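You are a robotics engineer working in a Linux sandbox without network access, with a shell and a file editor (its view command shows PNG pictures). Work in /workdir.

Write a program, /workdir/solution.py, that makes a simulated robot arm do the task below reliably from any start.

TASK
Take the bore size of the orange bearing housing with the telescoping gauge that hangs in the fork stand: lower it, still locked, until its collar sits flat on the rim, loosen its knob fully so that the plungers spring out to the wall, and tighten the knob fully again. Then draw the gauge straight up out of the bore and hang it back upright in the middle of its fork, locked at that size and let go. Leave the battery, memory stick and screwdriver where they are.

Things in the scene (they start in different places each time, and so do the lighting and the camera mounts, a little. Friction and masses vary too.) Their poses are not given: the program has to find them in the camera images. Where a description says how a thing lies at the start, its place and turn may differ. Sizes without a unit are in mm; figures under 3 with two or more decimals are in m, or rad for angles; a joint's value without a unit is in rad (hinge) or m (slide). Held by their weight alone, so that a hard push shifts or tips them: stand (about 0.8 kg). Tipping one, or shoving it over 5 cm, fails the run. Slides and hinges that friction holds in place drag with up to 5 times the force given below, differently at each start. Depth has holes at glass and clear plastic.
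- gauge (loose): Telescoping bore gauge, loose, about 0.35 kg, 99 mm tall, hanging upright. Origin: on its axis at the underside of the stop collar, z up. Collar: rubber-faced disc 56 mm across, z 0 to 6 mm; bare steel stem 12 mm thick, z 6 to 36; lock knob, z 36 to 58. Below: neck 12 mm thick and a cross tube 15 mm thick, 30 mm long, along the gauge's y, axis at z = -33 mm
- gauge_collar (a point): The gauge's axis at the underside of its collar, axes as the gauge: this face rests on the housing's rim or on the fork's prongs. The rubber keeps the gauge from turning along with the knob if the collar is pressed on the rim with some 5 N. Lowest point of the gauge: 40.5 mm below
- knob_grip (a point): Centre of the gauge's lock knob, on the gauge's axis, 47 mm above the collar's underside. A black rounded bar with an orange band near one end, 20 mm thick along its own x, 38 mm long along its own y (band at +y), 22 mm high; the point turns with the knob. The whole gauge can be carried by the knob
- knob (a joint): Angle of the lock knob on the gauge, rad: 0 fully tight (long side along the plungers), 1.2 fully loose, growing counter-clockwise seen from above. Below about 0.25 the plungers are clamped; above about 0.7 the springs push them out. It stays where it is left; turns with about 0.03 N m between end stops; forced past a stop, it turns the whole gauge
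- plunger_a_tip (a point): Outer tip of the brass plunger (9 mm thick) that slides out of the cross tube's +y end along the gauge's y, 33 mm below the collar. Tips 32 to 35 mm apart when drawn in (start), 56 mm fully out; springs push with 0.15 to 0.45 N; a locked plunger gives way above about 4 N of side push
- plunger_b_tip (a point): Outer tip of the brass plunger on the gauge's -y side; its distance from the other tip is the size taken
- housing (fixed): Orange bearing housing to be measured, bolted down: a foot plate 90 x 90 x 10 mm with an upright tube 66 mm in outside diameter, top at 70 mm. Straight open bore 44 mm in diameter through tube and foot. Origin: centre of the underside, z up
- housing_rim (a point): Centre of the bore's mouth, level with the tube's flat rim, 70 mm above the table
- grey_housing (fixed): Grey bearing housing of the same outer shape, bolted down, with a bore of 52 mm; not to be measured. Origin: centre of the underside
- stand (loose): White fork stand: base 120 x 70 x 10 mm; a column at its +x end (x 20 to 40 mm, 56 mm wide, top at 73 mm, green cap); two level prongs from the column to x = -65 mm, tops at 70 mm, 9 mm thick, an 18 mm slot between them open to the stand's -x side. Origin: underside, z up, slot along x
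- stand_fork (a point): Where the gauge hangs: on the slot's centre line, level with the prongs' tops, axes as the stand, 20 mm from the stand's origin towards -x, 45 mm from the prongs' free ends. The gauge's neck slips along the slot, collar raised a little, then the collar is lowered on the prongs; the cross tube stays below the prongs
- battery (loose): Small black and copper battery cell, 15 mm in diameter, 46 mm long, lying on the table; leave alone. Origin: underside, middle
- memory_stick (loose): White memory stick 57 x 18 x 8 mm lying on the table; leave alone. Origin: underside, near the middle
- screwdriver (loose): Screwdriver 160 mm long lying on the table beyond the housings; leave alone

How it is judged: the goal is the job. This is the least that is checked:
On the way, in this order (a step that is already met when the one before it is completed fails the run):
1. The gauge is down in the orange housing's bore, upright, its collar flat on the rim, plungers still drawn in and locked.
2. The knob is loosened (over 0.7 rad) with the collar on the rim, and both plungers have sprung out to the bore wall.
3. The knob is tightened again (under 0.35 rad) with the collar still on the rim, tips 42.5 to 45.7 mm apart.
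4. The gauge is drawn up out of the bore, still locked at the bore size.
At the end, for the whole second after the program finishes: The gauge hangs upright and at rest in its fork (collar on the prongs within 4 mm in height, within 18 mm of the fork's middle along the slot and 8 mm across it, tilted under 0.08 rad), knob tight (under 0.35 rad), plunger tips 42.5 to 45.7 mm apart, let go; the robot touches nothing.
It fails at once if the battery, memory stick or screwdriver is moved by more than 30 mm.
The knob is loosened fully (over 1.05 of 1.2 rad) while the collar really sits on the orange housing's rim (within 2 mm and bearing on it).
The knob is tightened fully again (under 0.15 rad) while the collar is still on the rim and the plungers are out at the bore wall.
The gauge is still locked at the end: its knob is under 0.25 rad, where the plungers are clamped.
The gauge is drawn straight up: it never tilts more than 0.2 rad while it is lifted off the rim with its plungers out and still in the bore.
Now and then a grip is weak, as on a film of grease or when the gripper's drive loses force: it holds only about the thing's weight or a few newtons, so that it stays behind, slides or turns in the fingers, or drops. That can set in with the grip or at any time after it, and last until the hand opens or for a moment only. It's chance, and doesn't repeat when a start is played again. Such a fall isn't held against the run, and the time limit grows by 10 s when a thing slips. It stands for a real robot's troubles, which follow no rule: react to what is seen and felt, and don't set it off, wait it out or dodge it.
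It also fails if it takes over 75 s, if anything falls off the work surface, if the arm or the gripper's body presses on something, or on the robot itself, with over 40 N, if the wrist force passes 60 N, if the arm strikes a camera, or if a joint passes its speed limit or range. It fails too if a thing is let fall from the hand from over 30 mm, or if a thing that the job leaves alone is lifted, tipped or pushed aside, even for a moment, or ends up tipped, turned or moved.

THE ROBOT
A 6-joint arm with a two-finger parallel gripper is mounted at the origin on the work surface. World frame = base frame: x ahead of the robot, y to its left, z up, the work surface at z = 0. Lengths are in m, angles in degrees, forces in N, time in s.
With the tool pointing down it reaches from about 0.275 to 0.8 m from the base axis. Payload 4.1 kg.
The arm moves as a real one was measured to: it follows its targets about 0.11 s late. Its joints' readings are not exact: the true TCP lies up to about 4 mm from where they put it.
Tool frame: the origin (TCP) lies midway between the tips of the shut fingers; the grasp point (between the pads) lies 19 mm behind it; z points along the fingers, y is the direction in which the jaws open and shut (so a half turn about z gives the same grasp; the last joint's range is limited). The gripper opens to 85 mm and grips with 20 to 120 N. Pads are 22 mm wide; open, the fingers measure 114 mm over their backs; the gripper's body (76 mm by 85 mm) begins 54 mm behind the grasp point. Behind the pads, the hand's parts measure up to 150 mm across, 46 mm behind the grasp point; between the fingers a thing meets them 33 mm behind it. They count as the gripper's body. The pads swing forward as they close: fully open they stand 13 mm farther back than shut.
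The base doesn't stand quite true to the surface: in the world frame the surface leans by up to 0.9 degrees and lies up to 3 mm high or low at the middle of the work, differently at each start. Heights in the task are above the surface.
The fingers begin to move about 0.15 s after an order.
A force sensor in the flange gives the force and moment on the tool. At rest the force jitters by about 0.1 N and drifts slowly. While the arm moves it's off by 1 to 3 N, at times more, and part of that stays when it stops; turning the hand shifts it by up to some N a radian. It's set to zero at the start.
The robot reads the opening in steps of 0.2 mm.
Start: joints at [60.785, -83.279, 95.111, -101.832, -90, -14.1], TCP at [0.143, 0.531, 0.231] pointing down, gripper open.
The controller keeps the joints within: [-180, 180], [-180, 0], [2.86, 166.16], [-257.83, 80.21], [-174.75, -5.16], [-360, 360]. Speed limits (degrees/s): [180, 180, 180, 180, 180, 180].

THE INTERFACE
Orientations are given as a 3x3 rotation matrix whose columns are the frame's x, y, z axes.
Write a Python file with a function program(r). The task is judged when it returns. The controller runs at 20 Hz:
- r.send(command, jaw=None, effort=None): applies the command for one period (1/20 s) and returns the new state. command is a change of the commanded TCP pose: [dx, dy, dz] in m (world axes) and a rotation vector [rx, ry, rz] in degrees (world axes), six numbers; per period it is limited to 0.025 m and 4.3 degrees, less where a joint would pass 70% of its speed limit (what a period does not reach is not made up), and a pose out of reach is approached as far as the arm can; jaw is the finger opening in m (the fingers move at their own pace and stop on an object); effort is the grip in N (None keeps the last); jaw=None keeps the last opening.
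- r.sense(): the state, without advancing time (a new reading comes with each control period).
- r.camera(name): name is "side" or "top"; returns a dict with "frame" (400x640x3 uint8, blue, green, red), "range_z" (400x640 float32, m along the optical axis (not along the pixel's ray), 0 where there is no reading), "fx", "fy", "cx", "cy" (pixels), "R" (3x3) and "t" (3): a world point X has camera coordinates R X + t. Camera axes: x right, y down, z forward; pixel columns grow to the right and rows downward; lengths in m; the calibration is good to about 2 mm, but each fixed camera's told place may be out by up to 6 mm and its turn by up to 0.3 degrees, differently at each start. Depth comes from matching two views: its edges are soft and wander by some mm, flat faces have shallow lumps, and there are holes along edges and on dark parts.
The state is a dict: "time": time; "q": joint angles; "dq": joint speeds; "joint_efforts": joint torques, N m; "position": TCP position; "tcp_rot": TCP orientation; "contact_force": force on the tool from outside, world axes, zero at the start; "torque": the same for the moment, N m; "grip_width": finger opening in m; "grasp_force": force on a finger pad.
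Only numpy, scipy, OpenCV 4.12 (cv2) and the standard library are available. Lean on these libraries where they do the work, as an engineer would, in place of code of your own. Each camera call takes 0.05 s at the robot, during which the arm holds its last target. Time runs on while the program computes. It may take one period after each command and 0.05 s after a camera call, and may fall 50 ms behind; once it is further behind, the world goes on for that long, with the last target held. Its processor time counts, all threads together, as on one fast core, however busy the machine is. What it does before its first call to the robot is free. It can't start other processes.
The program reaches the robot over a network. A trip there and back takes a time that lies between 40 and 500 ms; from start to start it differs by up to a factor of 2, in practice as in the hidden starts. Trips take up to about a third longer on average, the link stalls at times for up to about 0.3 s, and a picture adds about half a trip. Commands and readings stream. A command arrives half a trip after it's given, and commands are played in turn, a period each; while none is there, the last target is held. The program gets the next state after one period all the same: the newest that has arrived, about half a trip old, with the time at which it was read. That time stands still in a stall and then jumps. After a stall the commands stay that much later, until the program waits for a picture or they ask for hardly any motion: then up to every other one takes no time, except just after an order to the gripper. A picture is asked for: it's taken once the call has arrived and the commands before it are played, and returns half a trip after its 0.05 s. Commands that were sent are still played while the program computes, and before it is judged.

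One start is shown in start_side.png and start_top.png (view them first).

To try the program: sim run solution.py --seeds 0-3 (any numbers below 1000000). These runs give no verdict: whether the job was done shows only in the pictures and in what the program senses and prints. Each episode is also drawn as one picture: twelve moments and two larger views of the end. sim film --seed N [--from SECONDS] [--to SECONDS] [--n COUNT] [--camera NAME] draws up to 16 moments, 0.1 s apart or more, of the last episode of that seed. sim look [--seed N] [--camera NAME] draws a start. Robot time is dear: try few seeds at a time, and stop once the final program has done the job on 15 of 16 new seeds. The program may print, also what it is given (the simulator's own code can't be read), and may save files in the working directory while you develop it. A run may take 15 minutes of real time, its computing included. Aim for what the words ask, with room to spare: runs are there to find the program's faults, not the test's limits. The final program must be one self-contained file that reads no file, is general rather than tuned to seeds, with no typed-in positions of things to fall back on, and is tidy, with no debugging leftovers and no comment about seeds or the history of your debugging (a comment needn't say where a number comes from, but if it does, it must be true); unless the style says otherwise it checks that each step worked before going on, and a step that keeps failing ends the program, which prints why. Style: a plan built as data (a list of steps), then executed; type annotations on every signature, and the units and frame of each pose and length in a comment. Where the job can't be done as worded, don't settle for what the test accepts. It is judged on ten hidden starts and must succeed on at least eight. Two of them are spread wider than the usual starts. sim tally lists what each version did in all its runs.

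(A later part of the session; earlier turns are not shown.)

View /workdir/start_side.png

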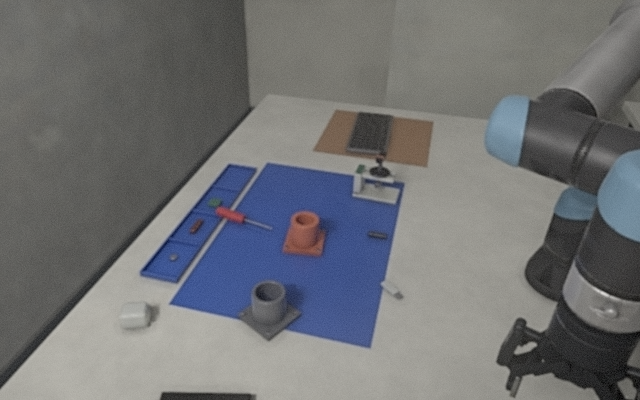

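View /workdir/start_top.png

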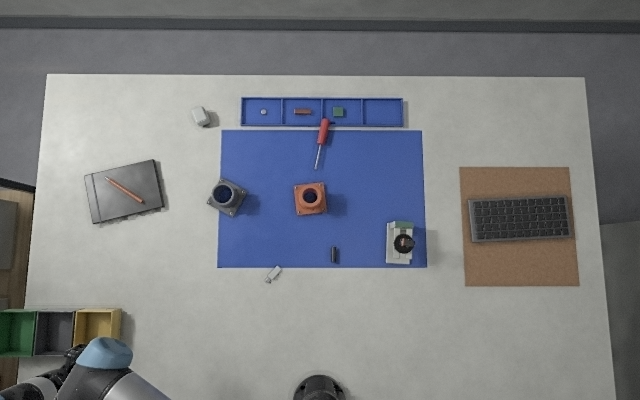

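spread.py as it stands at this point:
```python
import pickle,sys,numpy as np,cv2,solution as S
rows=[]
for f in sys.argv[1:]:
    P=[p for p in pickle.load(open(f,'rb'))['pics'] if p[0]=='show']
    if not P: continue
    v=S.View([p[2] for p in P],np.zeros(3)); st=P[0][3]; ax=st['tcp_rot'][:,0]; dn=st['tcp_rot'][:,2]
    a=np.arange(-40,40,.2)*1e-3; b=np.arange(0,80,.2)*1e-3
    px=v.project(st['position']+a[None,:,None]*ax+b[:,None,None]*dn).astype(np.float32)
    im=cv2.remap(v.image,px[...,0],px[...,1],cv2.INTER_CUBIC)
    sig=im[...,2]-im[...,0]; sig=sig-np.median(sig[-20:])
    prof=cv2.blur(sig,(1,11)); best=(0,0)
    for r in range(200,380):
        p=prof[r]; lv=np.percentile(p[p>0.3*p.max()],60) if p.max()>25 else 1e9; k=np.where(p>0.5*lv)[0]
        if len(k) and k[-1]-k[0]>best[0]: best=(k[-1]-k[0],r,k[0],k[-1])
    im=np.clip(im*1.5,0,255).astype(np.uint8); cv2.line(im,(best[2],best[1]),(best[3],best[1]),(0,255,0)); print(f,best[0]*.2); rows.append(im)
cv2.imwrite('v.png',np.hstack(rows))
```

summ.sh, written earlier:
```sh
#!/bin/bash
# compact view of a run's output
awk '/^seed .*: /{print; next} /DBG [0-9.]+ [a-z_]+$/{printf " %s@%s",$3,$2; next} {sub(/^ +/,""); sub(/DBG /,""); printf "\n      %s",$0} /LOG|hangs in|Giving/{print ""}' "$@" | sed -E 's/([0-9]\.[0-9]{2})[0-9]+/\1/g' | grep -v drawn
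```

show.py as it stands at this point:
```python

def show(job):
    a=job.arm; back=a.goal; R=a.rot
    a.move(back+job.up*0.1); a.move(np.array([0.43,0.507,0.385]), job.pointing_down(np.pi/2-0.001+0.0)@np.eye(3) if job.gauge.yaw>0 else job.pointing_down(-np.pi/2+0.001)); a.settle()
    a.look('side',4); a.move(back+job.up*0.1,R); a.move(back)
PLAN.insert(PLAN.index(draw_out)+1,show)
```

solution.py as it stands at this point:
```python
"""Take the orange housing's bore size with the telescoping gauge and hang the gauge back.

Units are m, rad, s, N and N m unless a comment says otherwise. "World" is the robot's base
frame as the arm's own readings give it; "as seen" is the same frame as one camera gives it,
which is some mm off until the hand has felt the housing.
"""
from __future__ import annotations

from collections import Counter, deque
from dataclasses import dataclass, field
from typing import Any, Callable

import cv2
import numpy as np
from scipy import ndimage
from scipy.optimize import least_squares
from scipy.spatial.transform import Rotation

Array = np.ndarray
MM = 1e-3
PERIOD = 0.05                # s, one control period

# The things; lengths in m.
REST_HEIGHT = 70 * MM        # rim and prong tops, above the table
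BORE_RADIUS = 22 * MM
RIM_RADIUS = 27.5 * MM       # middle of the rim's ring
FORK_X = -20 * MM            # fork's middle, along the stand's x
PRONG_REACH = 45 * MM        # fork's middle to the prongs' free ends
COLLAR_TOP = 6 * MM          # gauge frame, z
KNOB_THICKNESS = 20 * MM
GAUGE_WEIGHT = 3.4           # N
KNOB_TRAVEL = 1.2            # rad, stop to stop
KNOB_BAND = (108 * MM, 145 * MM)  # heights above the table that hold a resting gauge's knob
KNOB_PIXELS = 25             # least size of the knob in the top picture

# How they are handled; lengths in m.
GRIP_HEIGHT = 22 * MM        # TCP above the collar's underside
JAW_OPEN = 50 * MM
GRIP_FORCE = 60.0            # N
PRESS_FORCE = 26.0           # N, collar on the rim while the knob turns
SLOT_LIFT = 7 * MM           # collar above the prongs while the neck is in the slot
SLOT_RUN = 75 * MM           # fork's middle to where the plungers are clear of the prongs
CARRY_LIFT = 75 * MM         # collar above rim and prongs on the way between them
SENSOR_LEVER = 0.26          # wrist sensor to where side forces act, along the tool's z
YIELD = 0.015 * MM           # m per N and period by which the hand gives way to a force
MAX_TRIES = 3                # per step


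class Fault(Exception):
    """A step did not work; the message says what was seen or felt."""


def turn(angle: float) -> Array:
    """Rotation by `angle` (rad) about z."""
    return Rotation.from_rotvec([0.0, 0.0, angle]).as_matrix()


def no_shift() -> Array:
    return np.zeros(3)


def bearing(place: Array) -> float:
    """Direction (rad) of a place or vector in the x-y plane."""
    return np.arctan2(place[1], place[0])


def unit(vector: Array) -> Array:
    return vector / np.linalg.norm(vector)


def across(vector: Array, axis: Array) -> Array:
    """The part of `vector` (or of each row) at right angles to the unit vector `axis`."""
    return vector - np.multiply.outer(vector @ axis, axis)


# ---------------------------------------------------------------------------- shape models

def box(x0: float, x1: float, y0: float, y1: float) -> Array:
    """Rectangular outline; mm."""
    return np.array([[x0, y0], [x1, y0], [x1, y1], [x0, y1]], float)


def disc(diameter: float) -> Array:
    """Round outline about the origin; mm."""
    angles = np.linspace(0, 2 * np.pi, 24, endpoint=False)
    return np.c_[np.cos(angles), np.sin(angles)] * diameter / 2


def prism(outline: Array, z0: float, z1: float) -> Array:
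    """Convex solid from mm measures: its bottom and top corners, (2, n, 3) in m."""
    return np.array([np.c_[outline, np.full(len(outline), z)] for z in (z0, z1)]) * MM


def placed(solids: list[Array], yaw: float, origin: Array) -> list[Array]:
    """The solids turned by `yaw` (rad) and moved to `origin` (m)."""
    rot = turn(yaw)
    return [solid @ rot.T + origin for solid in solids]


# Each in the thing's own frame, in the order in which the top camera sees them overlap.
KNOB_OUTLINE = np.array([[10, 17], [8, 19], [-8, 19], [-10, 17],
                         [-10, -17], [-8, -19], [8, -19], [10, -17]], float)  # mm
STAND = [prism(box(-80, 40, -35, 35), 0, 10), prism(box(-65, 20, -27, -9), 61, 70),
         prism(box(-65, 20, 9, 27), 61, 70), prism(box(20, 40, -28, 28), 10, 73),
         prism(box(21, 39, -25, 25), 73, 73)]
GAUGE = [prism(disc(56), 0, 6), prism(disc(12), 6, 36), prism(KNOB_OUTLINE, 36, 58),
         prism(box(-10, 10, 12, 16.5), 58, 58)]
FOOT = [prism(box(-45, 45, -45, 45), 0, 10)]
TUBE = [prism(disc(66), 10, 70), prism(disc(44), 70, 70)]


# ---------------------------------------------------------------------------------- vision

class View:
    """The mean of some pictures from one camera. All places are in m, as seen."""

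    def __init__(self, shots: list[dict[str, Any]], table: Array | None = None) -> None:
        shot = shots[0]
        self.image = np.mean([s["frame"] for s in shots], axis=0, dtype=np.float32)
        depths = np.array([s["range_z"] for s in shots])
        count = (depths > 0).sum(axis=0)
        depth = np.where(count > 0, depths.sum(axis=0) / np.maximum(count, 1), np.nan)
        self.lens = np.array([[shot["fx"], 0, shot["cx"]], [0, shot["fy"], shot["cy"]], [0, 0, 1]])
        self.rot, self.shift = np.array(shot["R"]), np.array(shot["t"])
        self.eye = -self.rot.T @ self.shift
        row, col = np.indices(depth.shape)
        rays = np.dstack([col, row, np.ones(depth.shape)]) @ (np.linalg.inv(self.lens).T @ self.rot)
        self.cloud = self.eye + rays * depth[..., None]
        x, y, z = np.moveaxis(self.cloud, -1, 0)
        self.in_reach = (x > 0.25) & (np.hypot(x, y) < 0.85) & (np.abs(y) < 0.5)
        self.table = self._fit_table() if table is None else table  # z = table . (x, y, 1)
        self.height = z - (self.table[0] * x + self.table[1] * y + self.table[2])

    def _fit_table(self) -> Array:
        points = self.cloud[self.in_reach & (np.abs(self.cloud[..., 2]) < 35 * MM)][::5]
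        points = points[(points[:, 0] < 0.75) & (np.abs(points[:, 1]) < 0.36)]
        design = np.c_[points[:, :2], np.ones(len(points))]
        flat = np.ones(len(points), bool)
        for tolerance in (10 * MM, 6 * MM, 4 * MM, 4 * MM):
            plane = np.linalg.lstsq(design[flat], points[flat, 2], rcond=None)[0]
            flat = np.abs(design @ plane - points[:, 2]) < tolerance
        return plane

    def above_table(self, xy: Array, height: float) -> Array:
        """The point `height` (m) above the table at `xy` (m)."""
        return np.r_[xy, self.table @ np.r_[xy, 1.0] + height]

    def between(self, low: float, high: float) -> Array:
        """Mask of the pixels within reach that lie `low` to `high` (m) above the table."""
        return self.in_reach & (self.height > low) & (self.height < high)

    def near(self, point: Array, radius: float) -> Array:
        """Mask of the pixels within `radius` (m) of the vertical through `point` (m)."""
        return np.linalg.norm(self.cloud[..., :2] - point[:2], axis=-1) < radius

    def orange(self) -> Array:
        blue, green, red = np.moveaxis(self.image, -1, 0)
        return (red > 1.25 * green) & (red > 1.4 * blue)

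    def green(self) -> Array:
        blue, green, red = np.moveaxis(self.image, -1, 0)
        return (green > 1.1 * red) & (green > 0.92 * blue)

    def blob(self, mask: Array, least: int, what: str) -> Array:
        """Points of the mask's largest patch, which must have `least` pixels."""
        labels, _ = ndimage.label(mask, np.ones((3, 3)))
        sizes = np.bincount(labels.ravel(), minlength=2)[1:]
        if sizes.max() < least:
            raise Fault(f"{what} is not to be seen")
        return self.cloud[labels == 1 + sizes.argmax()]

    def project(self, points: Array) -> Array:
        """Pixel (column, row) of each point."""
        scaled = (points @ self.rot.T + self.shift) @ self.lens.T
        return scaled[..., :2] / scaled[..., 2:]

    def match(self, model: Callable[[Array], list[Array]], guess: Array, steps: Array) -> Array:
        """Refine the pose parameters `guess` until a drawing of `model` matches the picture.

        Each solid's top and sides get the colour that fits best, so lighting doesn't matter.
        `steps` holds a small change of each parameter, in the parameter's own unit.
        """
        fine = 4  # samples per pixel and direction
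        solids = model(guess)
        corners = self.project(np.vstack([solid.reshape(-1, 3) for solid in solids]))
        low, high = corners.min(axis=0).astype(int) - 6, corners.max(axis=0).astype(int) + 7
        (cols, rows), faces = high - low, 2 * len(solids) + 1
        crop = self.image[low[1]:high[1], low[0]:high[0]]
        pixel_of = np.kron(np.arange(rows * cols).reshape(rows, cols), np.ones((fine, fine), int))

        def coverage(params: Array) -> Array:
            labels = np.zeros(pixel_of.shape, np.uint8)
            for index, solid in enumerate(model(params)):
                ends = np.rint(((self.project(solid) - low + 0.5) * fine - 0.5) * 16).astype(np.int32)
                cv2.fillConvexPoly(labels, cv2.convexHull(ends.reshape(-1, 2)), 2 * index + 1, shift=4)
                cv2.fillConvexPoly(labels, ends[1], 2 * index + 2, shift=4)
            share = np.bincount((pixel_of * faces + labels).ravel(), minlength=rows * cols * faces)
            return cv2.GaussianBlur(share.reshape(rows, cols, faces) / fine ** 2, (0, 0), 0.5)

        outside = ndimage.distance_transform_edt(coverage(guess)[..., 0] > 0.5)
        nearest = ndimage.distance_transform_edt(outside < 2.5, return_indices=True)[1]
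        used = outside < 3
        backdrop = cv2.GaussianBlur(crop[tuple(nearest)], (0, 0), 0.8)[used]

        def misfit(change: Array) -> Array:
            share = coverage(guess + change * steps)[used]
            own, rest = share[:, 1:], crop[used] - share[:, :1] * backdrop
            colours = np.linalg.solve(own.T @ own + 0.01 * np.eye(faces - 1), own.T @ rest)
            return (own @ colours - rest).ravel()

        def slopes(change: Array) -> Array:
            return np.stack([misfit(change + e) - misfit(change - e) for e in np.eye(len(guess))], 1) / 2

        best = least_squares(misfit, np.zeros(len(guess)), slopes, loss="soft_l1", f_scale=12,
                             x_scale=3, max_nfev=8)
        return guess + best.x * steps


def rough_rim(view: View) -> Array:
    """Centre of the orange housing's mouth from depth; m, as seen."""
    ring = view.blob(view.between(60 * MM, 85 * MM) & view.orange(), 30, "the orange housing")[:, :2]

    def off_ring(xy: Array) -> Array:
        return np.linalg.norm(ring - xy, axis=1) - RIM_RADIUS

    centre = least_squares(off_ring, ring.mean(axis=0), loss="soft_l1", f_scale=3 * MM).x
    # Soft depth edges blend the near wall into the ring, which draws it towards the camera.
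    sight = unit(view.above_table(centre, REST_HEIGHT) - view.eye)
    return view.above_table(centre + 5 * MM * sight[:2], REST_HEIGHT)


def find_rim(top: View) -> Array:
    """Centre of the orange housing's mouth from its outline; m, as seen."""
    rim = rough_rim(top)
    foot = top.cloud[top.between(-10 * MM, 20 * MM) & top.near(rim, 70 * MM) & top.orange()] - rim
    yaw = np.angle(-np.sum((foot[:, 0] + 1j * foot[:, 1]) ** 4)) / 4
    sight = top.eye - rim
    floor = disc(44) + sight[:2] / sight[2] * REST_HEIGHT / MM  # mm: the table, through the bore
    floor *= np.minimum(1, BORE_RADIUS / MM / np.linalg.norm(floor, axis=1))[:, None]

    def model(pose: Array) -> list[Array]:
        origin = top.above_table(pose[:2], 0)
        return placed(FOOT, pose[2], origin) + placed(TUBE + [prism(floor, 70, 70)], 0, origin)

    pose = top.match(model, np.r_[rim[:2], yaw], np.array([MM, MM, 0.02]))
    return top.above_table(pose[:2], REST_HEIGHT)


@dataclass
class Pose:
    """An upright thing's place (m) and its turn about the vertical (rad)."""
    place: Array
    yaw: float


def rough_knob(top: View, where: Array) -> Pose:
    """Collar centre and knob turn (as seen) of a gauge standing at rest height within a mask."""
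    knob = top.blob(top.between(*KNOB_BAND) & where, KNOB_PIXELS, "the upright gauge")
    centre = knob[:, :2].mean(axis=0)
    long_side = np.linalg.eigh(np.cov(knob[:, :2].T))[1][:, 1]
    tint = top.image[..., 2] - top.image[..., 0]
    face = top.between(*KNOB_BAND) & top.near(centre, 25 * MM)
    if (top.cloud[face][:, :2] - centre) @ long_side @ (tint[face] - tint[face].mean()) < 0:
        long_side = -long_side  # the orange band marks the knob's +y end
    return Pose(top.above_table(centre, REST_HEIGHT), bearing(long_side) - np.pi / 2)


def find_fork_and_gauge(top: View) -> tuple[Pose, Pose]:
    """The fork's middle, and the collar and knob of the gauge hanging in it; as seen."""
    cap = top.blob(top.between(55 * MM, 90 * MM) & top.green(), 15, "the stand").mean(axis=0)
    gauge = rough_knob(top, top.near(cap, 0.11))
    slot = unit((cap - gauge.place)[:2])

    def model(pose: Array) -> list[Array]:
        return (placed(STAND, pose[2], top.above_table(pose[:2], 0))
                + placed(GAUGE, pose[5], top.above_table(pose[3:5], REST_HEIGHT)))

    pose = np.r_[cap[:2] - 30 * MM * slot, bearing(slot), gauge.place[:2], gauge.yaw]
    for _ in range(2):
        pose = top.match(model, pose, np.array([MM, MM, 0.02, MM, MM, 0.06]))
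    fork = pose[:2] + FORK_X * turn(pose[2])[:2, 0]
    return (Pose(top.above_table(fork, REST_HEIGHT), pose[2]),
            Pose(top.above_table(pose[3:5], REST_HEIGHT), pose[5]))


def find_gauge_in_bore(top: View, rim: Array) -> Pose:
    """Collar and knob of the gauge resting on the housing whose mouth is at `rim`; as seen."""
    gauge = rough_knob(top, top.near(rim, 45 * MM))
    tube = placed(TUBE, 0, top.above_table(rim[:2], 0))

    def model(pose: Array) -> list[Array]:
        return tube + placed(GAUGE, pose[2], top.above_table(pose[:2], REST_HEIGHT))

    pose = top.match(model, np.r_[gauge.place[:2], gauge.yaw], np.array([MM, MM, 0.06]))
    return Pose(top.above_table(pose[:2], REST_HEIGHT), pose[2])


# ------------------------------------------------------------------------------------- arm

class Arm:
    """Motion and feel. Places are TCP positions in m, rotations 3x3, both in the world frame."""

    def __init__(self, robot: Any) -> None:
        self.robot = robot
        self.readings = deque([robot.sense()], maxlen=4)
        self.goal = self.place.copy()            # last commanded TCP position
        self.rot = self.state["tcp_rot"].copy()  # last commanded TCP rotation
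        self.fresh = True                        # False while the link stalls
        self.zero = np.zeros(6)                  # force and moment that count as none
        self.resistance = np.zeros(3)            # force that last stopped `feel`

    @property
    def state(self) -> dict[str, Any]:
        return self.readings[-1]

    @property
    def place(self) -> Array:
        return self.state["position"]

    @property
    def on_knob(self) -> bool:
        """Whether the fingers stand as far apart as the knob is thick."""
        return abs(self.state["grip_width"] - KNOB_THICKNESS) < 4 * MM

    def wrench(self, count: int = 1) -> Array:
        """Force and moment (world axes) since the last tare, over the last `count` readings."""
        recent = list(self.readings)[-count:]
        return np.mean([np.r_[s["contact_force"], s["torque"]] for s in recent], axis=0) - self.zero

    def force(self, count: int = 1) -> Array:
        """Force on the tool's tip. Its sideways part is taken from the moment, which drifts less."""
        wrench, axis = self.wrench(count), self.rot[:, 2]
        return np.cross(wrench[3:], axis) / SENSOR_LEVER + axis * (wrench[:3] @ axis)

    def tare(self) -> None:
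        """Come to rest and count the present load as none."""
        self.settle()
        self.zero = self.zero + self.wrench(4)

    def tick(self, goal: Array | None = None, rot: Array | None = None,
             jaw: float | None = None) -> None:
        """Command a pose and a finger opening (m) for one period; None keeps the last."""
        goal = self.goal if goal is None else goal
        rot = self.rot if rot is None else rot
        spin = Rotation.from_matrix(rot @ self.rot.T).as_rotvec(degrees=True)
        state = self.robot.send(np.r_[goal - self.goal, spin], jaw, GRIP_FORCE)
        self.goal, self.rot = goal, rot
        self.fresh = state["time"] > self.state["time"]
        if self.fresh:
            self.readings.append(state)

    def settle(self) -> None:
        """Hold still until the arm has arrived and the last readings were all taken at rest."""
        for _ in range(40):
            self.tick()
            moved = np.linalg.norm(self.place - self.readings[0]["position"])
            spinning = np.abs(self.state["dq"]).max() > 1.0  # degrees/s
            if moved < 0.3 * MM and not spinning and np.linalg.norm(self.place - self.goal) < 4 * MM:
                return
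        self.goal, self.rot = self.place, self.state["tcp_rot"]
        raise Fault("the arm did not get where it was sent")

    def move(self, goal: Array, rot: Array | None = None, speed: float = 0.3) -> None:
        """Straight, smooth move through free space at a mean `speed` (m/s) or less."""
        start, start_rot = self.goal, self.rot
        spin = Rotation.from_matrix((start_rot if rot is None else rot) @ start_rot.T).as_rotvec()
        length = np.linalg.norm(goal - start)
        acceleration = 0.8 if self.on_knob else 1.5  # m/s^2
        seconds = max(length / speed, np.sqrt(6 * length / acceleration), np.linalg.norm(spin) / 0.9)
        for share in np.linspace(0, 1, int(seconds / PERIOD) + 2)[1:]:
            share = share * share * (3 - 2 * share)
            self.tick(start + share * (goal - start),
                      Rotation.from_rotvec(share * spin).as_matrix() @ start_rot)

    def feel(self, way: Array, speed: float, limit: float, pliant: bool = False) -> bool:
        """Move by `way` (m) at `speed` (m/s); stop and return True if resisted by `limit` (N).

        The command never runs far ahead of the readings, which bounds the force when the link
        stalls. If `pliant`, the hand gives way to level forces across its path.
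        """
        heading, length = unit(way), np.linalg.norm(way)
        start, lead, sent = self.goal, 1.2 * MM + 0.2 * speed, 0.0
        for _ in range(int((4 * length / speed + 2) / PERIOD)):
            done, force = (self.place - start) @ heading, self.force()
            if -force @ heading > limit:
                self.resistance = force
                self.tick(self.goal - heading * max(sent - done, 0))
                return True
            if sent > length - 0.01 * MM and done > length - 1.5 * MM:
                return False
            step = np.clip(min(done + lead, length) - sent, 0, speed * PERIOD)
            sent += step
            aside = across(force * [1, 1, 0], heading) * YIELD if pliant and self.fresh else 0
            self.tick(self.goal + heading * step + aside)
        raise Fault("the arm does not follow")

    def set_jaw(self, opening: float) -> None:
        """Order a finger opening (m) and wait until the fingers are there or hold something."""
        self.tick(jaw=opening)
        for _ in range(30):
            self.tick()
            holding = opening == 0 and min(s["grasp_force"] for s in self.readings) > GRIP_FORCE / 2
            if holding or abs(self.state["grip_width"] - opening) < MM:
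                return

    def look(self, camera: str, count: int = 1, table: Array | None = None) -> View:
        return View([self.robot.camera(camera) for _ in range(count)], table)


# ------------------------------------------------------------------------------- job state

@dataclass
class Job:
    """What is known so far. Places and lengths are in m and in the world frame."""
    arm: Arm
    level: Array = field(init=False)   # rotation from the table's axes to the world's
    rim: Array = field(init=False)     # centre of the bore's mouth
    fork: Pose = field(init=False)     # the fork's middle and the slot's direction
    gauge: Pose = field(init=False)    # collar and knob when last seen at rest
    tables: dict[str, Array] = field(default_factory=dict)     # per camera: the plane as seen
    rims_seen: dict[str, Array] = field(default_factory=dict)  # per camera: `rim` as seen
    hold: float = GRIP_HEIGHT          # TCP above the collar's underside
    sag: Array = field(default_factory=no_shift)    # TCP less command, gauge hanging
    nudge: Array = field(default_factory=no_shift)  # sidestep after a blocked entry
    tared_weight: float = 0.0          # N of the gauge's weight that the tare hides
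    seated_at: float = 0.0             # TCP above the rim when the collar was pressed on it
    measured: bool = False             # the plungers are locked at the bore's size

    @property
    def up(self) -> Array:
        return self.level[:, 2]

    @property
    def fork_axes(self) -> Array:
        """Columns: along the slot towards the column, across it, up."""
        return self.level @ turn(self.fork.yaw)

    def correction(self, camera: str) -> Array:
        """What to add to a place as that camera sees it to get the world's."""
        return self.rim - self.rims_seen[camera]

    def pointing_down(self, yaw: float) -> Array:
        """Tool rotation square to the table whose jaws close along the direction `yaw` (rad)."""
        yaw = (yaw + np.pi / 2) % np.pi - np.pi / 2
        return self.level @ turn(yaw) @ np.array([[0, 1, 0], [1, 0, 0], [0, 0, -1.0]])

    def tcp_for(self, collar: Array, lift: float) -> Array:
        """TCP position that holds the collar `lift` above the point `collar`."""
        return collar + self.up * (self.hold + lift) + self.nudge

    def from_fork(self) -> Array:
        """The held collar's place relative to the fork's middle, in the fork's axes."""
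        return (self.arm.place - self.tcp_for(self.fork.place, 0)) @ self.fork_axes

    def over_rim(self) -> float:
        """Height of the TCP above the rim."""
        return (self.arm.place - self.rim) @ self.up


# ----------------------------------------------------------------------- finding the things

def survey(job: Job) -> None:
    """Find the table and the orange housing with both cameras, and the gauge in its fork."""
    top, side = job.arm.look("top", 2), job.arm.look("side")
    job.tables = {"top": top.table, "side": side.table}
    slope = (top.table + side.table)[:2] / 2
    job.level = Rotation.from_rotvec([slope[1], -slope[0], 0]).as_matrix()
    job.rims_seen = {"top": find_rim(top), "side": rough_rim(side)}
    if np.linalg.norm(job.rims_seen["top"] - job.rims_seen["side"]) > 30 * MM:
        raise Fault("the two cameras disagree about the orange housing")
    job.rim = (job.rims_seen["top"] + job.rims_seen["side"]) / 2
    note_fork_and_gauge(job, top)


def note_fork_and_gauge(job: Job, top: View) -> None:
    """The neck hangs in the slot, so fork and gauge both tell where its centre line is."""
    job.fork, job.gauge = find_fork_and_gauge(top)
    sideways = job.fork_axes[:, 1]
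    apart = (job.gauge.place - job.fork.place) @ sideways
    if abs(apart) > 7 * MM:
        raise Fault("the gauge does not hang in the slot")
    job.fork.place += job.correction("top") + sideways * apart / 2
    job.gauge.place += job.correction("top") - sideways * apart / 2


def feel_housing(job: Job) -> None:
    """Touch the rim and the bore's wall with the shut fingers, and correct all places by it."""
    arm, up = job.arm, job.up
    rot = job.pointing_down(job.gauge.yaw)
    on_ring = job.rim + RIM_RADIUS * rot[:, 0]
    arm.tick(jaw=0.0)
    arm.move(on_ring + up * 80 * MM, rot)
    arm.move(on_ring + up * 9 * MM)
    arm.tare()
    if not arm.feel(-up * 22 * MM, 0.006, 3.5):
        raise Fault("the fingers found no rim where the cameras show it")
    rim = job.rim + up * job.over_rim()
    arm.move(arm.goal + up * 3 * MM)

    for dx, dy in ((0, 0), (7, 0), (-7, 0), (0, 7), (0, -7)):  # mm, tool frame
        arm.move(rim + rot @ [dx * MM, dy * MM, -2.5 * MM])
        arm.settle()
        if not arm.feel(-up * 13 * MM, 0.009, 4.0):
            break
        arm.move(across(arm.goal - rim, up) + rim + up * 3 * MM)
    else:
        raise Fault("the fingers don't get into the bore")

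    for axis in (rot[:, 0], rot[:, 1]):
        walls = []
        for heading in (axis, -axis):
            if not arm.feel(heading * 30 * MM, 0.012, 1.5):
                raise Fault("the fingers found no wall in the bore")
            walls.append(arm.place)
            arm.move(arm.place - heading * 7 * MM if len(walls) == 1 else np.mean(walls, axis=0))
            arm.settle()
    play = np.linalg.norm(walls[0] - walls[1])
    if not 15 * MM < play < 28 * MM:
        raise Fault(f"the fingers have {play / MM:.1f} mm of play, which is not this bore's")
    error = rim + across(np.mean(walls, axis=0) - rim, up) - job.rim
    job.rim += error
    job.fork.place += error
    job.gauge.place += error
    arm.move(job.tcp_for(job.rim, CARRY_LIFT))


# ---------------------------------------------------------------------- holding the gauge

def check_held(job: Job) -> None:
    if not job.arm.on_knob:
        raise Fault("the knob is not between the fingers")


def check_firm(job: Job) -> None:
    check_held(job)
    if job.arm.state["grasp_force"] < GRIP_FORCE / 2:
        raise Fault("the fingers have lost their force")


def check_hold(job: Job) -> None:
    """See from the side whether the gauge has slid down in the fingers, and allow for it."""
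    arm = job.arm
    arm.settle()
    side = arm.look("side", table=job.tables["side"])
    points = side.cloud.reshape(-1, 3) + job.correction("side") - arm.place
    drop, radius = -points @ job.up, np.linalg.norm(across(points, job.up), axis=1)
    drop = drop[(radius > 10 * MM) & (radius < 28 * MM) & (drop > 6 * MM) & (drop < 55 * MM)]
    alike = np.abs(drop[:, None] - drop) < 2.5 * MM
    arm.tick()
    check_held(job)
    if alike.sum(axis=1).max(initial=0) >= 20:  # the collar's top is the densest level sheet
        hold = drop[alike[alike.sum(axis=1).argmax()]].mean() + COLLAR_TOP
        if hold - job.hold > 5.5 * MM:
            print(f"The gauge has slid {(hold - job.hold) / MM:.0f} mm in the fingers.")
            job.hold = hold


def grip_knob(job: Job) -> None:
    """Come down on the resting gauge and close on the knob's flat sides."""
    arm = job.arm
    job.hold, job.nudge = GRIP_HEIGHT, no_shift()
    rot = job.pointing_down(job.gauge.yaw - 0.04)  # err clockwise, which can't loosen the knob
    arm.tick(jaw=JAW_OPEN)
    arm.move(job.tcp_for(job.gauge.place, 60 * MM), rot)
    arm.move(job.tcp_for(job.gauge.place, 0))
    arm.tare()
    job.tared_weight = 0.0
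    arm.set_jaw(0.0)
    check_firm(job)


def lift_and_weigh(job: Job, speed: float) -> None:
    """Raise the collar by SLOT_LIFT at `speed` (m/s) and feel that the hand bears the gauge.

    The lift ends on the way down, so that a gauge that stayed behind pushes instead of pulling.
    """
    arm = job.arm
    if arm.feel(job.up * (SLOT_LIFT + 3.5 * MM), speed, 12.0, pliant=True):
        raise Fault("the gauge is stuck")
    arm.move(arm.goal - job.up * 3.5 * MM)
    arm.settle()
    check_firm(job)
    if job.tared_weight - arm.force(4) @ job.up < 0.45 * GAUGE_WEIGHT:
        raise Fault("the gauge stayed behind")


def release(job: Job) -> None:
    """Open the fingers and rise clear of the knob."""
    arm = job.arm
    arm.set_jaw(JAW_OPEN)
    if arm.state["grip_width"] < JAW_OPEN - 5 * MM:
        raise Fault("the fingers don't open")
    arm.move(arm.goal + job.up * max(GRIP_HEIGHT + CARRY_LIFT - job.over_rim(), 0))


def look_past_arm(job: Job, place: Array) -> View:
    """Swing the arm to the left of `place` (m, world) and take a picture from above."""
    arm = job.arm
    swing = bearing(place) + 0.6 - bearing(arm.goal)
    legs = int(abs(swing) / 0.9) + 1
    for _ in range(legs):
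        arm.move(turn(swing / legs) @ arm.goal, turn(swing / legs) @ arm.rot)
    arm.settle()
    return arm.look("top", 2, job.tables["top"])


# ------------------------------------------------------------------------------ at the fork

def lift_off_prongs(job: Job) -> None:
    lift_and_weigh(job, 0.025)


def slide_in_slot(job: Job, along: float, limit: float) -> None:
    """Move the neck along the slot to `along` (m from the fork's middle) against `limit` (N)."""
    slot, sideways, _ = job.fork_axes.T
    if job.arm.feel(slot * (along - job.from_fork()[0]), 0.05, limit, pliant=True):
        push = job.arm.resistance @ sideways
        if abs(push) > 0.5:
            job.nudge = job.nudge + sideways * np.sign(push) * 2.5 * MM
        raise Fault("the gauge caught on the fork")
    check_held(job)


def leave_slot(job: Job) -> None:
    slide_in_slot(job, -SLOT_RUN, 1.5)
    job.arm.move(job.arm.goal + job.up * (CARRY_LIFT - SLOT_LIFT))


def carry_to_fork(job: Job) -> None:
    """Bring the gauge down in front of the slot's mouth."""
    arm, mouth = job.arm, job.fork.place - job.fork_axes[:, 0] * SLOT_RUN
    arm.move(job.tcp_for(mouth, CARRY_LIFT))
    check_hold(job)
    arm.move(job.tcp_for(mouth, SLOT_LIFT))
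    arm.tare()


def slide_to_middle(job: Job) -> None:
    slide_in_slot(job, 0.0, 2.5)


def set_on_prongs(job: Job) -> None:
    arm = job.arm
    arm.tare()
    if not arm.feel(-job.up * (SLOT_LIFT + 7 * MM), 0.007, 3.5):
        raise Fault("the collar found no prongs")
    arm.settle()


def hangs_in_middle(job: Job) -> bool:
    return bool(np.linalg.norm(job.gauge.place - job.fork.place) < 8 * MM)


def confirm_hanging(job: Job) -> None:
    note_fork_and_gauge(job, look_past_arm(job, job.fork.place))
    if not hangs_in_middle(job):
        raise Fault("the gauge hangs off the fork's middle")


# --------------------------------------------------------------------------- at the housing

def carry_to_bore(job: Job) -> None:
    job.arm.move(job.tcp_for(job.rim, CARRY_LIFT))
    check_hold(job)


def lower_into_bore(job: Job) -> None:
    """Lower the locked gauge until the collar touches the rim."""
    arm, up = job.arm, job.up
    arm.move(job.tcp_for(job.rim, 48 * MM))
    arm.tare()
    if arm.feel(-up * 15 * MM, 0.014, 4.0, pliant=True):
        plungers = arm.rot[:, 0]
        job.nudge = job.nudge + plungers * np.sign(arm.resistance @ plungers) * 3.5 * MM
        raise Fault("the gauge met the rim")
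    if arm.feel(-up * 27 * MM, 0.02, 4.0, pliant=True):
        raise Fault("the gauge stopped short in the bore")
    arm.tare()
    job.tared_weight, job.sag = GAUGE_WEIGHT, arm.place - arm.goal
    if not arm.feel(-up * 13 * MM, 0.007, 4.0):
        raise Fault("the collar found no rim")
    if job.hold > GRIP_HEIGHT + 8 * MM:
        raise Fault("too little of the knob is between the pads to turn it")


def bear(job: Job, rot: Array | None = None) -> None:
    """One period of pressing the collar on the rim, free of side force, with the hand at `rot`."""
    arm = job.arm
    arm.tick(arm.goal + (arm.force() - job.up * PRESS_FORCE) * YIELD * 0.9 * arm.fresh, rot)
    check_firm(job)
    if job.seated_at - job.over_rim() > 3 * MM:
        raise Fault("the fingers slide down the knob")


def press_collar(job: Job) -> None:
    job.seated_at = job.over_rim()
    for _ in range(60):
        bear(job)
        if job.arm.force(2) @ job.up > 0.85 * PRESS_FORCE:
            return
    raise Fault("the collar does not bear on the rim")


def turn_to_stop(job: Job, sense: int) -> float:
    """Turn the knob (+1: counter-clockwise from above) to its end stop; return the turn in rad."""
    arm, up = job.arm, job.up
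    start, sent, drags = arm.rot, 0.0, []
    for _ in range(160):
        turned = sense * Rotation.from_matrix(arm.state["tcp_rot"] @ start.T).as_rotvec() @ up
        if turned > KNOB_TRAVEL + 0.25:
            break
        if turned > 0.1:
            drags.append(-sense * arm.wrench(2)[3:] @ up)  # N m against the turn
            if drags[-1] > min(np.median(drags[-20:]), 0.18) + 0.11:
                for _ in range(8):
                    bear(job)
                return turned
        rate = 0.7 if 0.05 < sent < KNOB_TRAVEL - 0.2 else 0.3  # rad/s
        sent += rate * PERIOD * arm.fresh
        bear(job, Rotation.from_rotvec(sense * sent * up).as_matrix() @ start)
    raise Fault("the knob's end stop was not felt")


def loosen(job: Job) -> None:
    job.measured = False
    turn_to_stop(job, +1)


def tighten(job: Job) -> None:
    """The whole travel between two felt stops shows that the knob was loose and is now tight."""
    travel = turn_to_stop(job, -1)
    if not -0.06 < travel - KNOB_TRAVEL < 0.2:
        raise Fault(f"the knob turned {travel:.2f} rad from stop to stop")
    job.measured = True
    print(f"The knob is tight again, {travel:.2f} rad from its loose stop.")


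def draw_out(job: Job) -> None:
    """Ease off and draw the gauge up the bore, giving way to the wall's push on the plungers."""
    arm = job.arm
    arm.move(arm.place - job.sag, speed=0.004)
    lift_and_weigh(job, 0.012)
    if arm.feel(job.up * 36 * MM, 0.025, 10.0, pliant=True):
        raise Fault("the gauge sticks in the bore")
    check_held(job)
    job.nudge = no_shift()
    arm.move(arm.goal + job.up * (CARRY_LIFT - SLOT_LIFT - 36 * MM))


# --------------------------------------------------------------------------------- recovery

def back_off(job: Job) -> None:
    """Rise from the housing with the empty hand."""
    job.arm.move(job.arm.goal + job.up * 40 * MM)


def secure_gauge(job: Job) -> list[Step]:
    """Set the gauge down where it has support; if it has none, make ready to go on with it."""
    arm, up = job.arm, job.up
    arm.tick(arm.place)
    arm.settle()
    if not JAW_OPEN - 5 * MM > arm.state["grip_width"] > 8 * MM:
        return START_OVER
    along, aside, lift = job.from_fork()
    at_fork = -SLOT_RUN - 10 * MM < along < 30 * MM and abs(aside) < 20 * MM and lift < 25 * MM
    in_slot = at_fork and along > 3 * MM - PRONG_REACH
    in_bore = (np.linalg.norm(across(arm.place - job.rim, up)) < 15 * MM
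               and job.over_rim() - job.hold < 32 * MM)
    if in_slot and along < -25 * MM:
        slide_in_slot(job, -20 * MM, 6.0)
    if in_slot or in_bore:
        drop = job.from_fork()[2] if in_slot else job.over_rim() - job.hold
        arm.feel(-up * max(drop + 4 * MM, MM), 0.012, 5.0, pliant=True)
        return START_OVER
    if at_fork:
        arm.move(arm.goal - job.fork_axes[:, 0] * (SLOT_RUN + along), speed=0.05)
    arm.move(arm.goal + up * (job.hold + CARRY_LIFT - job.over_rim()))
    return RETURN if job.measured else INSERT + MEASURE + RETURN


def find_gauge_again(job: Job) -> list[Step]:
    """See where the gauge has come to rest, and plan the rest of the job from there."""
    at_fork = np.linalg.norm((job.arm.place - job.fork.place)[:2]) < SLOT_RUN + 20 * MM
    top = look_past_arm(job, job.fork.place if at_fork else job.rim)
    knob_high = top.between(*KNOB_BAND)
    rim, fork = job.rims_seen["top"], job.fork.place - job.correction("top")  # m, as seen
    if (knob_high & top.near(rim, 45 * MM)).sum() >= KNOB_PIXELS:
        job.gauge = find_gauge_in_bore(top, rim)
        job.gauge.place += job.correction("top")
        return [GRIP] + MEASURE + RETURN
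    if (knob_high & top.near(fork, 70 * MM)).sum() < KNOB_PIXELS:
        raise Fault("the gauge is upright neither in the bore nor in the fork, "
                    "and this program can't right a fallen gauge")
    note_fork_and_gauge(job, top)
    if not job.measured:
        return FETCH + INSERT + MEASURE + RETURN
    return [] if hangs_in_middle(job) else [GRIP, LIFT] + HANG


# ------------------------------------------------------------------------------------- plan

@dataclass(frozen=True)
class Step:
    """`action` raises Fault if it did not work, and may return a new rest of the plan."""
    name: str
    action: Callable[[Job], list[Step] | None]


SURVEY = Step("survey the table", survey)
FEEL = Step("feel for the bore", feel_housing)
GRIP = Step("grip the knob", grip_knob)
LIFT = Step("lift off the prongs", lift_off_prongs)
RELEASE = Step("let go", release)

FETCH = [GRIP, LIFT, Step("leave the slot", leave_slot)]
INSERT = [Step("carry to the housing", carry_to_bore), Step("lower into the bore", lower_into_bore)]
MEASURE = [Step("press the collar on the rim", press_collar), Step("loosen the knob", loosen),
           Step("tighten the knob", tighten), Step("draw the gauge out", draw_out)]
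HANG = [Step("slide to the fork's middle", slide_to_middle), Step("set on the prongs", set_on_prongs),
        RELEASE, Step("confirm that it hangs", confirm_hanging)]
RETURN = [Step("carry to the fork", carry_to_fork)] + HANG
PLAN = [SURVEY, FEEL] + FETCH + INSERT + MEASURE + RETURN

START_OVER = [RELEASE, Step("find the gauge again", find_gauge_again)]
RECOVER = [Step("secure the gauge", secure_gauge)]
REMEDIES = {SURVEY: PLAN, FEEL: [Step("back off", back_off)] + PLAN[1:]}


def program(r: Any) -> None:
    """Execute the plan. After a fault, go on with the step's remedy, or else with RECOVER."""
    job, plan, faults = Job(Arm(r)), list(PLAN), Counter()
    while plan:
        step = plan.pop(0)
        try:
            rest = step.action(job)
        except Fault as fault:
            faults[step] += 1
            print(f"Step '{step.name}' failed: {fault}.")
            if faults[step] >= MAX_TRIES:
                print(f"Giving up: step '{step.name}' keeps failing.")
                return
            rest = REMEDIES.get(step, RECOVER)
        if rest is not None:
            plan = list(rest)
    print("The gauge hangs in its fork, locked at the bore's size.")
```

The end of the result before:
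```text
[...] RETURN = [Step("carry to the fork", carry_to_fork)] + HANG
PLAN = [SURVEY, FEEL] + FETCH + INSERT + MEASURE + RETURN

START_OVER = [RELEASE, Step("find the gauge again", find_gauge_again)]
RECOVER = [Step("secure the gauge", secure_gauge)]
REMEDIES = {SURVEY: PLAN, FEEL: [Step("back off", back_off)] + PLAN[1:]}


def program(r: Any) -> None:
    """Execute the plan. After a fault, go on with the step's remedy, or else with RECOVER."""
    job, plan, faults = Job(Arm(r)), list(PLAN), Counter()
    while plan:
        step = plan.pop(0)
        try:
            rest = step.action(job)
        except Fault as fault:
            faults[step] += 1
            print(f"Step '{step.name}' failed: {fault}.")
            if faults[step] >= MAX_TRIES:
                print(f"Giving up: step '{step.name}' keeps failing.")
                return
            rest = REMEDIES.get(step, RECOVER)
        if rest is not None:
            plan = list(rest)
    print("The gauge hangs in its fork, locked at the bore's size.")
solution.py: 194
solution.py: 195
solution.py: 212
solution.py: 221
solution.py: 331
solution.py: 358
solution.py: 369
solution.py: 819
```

```bash
cd /workdir; python3 - <<'E'
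s=open('dbg.py').read()
def rep(a,b):
    global s
    assert s.count(a)==1,(a,s.count(a)); s=s.replace(a,b)
rep("arm.move(on_ring + up * 9 * MM)","arm.move(on_ring + up * 11 * MM)")
rep("arm.feel(-up * 22 * MM, 0.006, 3.5)","arm.feel(-up * 24 * MM, 0.006, 3.5)")
rep('''                ends = np.rint(((self.project(solid) - low + 0.5) * fine - 0.5) * 16).astype(np.int32)
                cv2.fillConvexPoly(labels, cv2.convexHull(ends.reshape(-1, 2)), 2 * index + 1, shift=4)
''','''                samples = (self.project(solid) - low + 0.5) * fine - 0.5
                ends = np.rint(samples * 16).astype(np.int32)  # 4 fractional bits
                outline = cv2.convexHull(ends.reshape(-1, 2))
                cv2.fillConvexPoly(labels, outline, 2 * index + 1, shift=4)
''')
rep('''            return np.stack([misfit(change + e) - misfit(change - e) for e in np.eye(len(guess))], 1) / 2
''','''            return np.column_stack([(misfit(change + one) - misfit(change - one)) / 2
                                    for one in np.eye(len(guess))])
''')
rep('''    ring = view.blob(view.between(60 * MM, 85 * MM) & view.orange(), 30, "the orange housing")[:, :2]
''','''    rim_high = view.between(60 * MM, 85 * MM)
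    ring = view.blob(rim_high & view.orange(), 30, "the orange housing")[:, :2]
''')
rep('"""Force on the tool\'s tip. Its sideways part is taken from the moment, which drifts less."""','"""Force on the tool\'s tip (world axes); sideways from the moment, which drifts less."""')
rep('''            if moved < 0.3 * MM and not spinning and np.linalg.norm(self.place - self.goal) < 4 * MM:
''','''            arrived = np.linalg.norm(self.place - self.goal) < 4 * MM
            if arrived and moved < 0.3 * MM and not spinning:
''')
rep('''        seconds = max(length / speed, np.sqrt(6 * length / acceleration), np.linalg.norm(spin) / 0.9)
''','''        seconds = max(length / speed, np.sqrt(6 * length / acceleration),
                      np.linalg.norm(spin) / TURN_SPEED)
''')
rep("MAX_TRIES = 3 ","TURN_SPEED = 0.9             # rad/s, mean, of the hand in free moves\nMAX_TRIES = 3 ")
rep('''HANG = [Step("slide to the fork's middle", slide_to_middle), Step("set on the prongs", set_on_prongs),
        RELEASE, Step''','''HANG = [Step("slide to the fork's middle", slide_to_middle),
        Step("set the collar on the prongs", set_on_prongs),
        RELEASE, Step''')
rep('''KNOB_THICKNESS = 20 * MM
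GAUGE_WEIGHT = 3.4           # N
KNOB_TRAVEL = 1.2            # rad, stop to stop
''','''GAUGE_WEIGHT = 3.4           # N
KNOB_THICKNESS = 20 * MM     # knob frame, x
KNOB_TRAVEL = 1.2            # rad, stop to stop
''')
rep("BORE_RADIUS = 22 * MM\n","BORE_RADIUS = 22 * MM        # from the housing's axis\n")
rep("# middle of the rim's ring","# from the housing's axis to the middle of the rim's ring")
rep("JAW_OPEN = 50 * MM\n","JAW_OPEN = 50 * MM           # between the pads, tool frame, y\n")
rep("# Each in the thing's own frame, in the order","# In mm, each in the thing's own frame, in the order")
rep('''which is some mm off until the hand has felt the housing.
''','''which is some mm off until the hand has felt the housing. "Up" and heights are square to the
table. In the steps, places and moves are in the world frame unless a comment says otherwise.
''')
rep('"""An upright thing\'s place (m) and its turn about the vertical (rad)."""','"""An upright thing\'s place (m) and its turn about z (rad); as seen, or world in a Job."""')
rep("    pose = top.match(model, np.r_[rim[:2], yaw],","    # pose: the housing's x, y (m) and yaw (rad), as seen\n    pose = top.match(model, np.r_[rim[:2], yaw],")
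rep("    pose = np.r_[cap[:2]","    # pose: x, y (m) and yaw (rad) of the stand, then of the knob, as seen\n    pose = np.r_[cap[:2]")
rep("    pose = top.match(model, np.r_[gauge.place[:2]","    # pose: the knob's x, y (m) and yaw (rad), as seen\n    pose = top.match(model, np.r_[gauge.place[:2]")
rep("whose mouth is at `rim`; as seen","whose mouth is at `rim` (m); as seen")
rep("    on_ring = job.rim + RIM_RADIUS * rot[:, 0]\n","    on_ring = job.rim + RIM_RADIUS * rot[:, 0]  # m, world: where the fingertips land\n")
rep("    rim = job.rim + up * job.over_rim()\n","    rim = job.rim + up * job.over_rim()  # m, world: now at the felt height\n")
rep("        walls = []\n","        walls = []  # m, world: the TCP at opposite touches\n")
rep("job.correction(\"side\") - arm.place\n","job.correction(\"side\") - arm.place  # m, from the TCP\n")
rep("    arm, mouth = job.arm, job.fork.place - job.fork_axes[:, 0] * SLOT_RUN\n","    arm, mouth = job.arm, job.fork.place - job.fork_axes[:, 0] * SLOT_RUN  # m, world\n")
rep("    along, aside, lift = job.from_fork()\n","    along, aside, lift = job.from_fork()  # m, fork's axes\n")
rep("`feel(","`feel(") if 0 else None
rep("    if not -0.06 < travel - KNOB_TRAVEL < 0.2:","    if not -0.06 < travel - KNOB_TRAVEL < 0.2:  # rad")
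rep("def lift_off_prongs(job: Job) -> None:\n",'def lift_off_prongs(job: Job) -> None:\n    """Raise the collar so that the neck can slip along the slot."""\n')
rep("def leave_slot(job: Job) -> None:\n",'def leave_slot(job: Job) -> None:\n    """Slip out of the slot and rise to carrying height."""\n')
rep("def set_on_prongs(job: Job) -> None:\n",'def set_on_prongs(job: Job) -> None:\n    """Lower the collar until the prongs take the weight."""\n')
rep("def confirm_hanging(job: Job) -> None:\n",'def confirm_hanging(job: Job) -> None:\n    """See from above that the gauge hangs in the fork\'s middle."""\n')
rep("def press_collar(job: Job) -> None:\n",'def press_collar(job: Job) -> None:\n    """Build up the force with which the rubber keeps the gauge from turning with the knob."""\n')
open('dbg.py','w').write(s)
E
cat > strip.py <<'E'
import re
s=re.sub(r'\n[^\n]*DBG[^\n]*','',open('dbg.py').read()).replace("    before = job.fork.place\n","")
s=s.replace('''    job.measured = True
''','''    job.measured = True
    print(f"The knob is tight again, {travel:.2f} rad from its loose stop.")
''')
open('solution.py','w').write(s)
E
python3 strip.py; awk 'length>100{print FNR}' solution.py
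cat > off.py <<'E'

def skew(job): job.gauge.place=job.gauge.place+np.array([0,OFF,0])
PLAN.insert(2,Step('skew',skew))
E
{ cat dbg.py; echo "OFF=0.0065"; cat off.py wrap.py; } > d1.py; { cat dbg.py; echo "OFF=-0.006"; cat off.py wrap.py; } > d2.py
sed -i 's/^PLAN.insert.*/PLAN.insert(PLAN.index(MEASURE[-1])+1,Step("show",show))/; s/np.array(\[0.43,0.507,0.385\])/np.array([0.40,0.56,0.40])/' show.py; cat dbg.py show.py wrap.py > d3.py
(sim run d1.py --seeds 30; sim run d2.py --seeds 31) > o1.txt; ./summ.sh o1.txt | grep -vE "printed|^$|1 run"; sim run d3.py --seeds 32-34 > out.txt;  ./summ.sh out.txt | grep -E "^seed|peaks|Step|slid |Giving|hangs|play"
cat > spread.py <<'E'
import pickle,sys,numpy as np,cv2,solution as S
rows=[]
for f in sys.argv[1:]:
    P=[p for p in pickle.load(open(f,'rb'))['pics'] if p[0]=='show']
    v=S.View([p[2] for p in P],np.zeros(3)); st=P[0][3]; ax=st['tcp_rot'][:,0]; dn=st['tcp_rot'][:,2]
    a=np.arange(-35,35,.125)*1e-3; b=np.arange(35,80,.125)*1e-3
    px=v.project(st['position']+a[None,:,None]*ax+b[:,None,None]*dn).astype(np.float32)
    im=np.clip(cv2.remap(v.image,px[...,0],px[...,1],cv2.INTER_CUBIC),0,255).astype(np.uint8); rows.append(im)
cv2.imwrite('v.png',np.hstack(rows))
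E
python3 spread.py $(grep LOG out.txt | awk '{print $2}')
```

View /workdir/v.png

```text
seed 30: ran (50.49 s, 0.25 s of it while the program computed)
      peaks (forces smoothed over 0.04 s; joint_speed as a share of its limit): {'wrist_N': 26.71, 'joint_speed': 0.29}
      LOG data/r11672789.pkl
 survey@0.0 feel_housing@0.0
      play 17.37 err [-1.57  0.56  5.33] skew@14.2 grip_knob@14.2 lift_off_prongs@17.6
      weight [ 0.07 -0.01 -3.79] leave_slot@18.9 carry_to_bore@21.4
      hold 23.87 177 lower_into_bore@24.1 press_collar@28.7
      seat [-0.19 -0.02  0.13] [-8.21 -0.48 22.31] loosen@29.3
      stop 1.16 0.04 0.16 0.30 tighten@31.9
      stop 1.24 0.06 0.29 0.38 draw_out@34.8
      weight [ 0.31  0.43 -0.95] carry_to_fork@39.3
      hold 21.99 60 slide_to_middle@43.1 set_on_prongs@44.8
      hang [0.16 0.32 0.17] release@46.3 confirm_hanging@47.3
      end [-2.43 -0.25 -0.03] [ 1.11 -3.66  0.04]
      The gauge hangs in its fork, locked at the bore's size.
      peaks (forces smoothed over 0.04 s; joint_speed as a share of its limit): {'wrist_N': 29.6, 'joint_speed': 0.31}
      LOG data/r13433238.pkl
 survey@0.0 feel_housing@0.0
      play 17.37 err [-2.37  0.15 -1.23] skew@16.7 grip_knob@16.7 lift_off_prongs@19.2
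      weight [ 0.02 -0.13 -3.24] leave_slot@20.4 carry_to_bore@23.0
      hold 24.75 86 lower_into_bore@24.9 press_collar@29.7
      seat [-0.14 -0.25 -0.87] [-6.29  0.86 22.27] loosen@30.4
      stop 1.13 0.13 0.29 0.34 tighten@33.0
      stop 1.23 0.11 0.32 0.31 draw_out@35.9
      weight [-0.01  0.16 -0.21] carry_to_fork@40.3
      hold 21.37 61 slide_to_middle@43.4 set_on_prongs@45.0
      hang [ 0.31 -0.46  0.06] release@46.6 confirm_hanging@47.6
      end [ 0.52 -0.04  0.01] [0.51 3.13 0.03]
      The gauge hangs in its fork, locked at the bore's size.
seed 32: ran (58.59 s, 0.31 s of it while the program computed)
      peaks (forces smoothed over 0.04 s; joint_speed as a share of its limit): {'wrist_N': 23.43, 'joint_speed': 0.32}
      play 17.17 err [-0.55 -5.79 -0.78] grip_knob@15.2 lift_off_prongs@18.2
      The gauge hangs in its fork, locked at the bore's size.
seed 33: ran (56.05 s, 0.31 s of it while the program computed)
      peaks (forces smoothed over 0.04 s; joint_speed as a share of its limit): {'wrist_N': 23.18, 'joint_speed': 0.54}
      play 17.22 err [1.13 1.35 3.15] grip_knob@15.6 lift_off_prongs@18.1
      The gauge hangs in its fork, locked at the bore's size.
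seed 34: ran (60.52 s, 0.29 s of it while the program computed)
      peaks (forces smoothed over 0.04 s; joint_speed as a share of its limit): {'wrist_N': 22.41, 'joint_speed': 0.4}
      play 17.35 err [2.92 0.14 0.56] grip_knob@15.7 lift_off_prongs@19.3
      The gauge hangs in its fork, locked at the bore's size.
```

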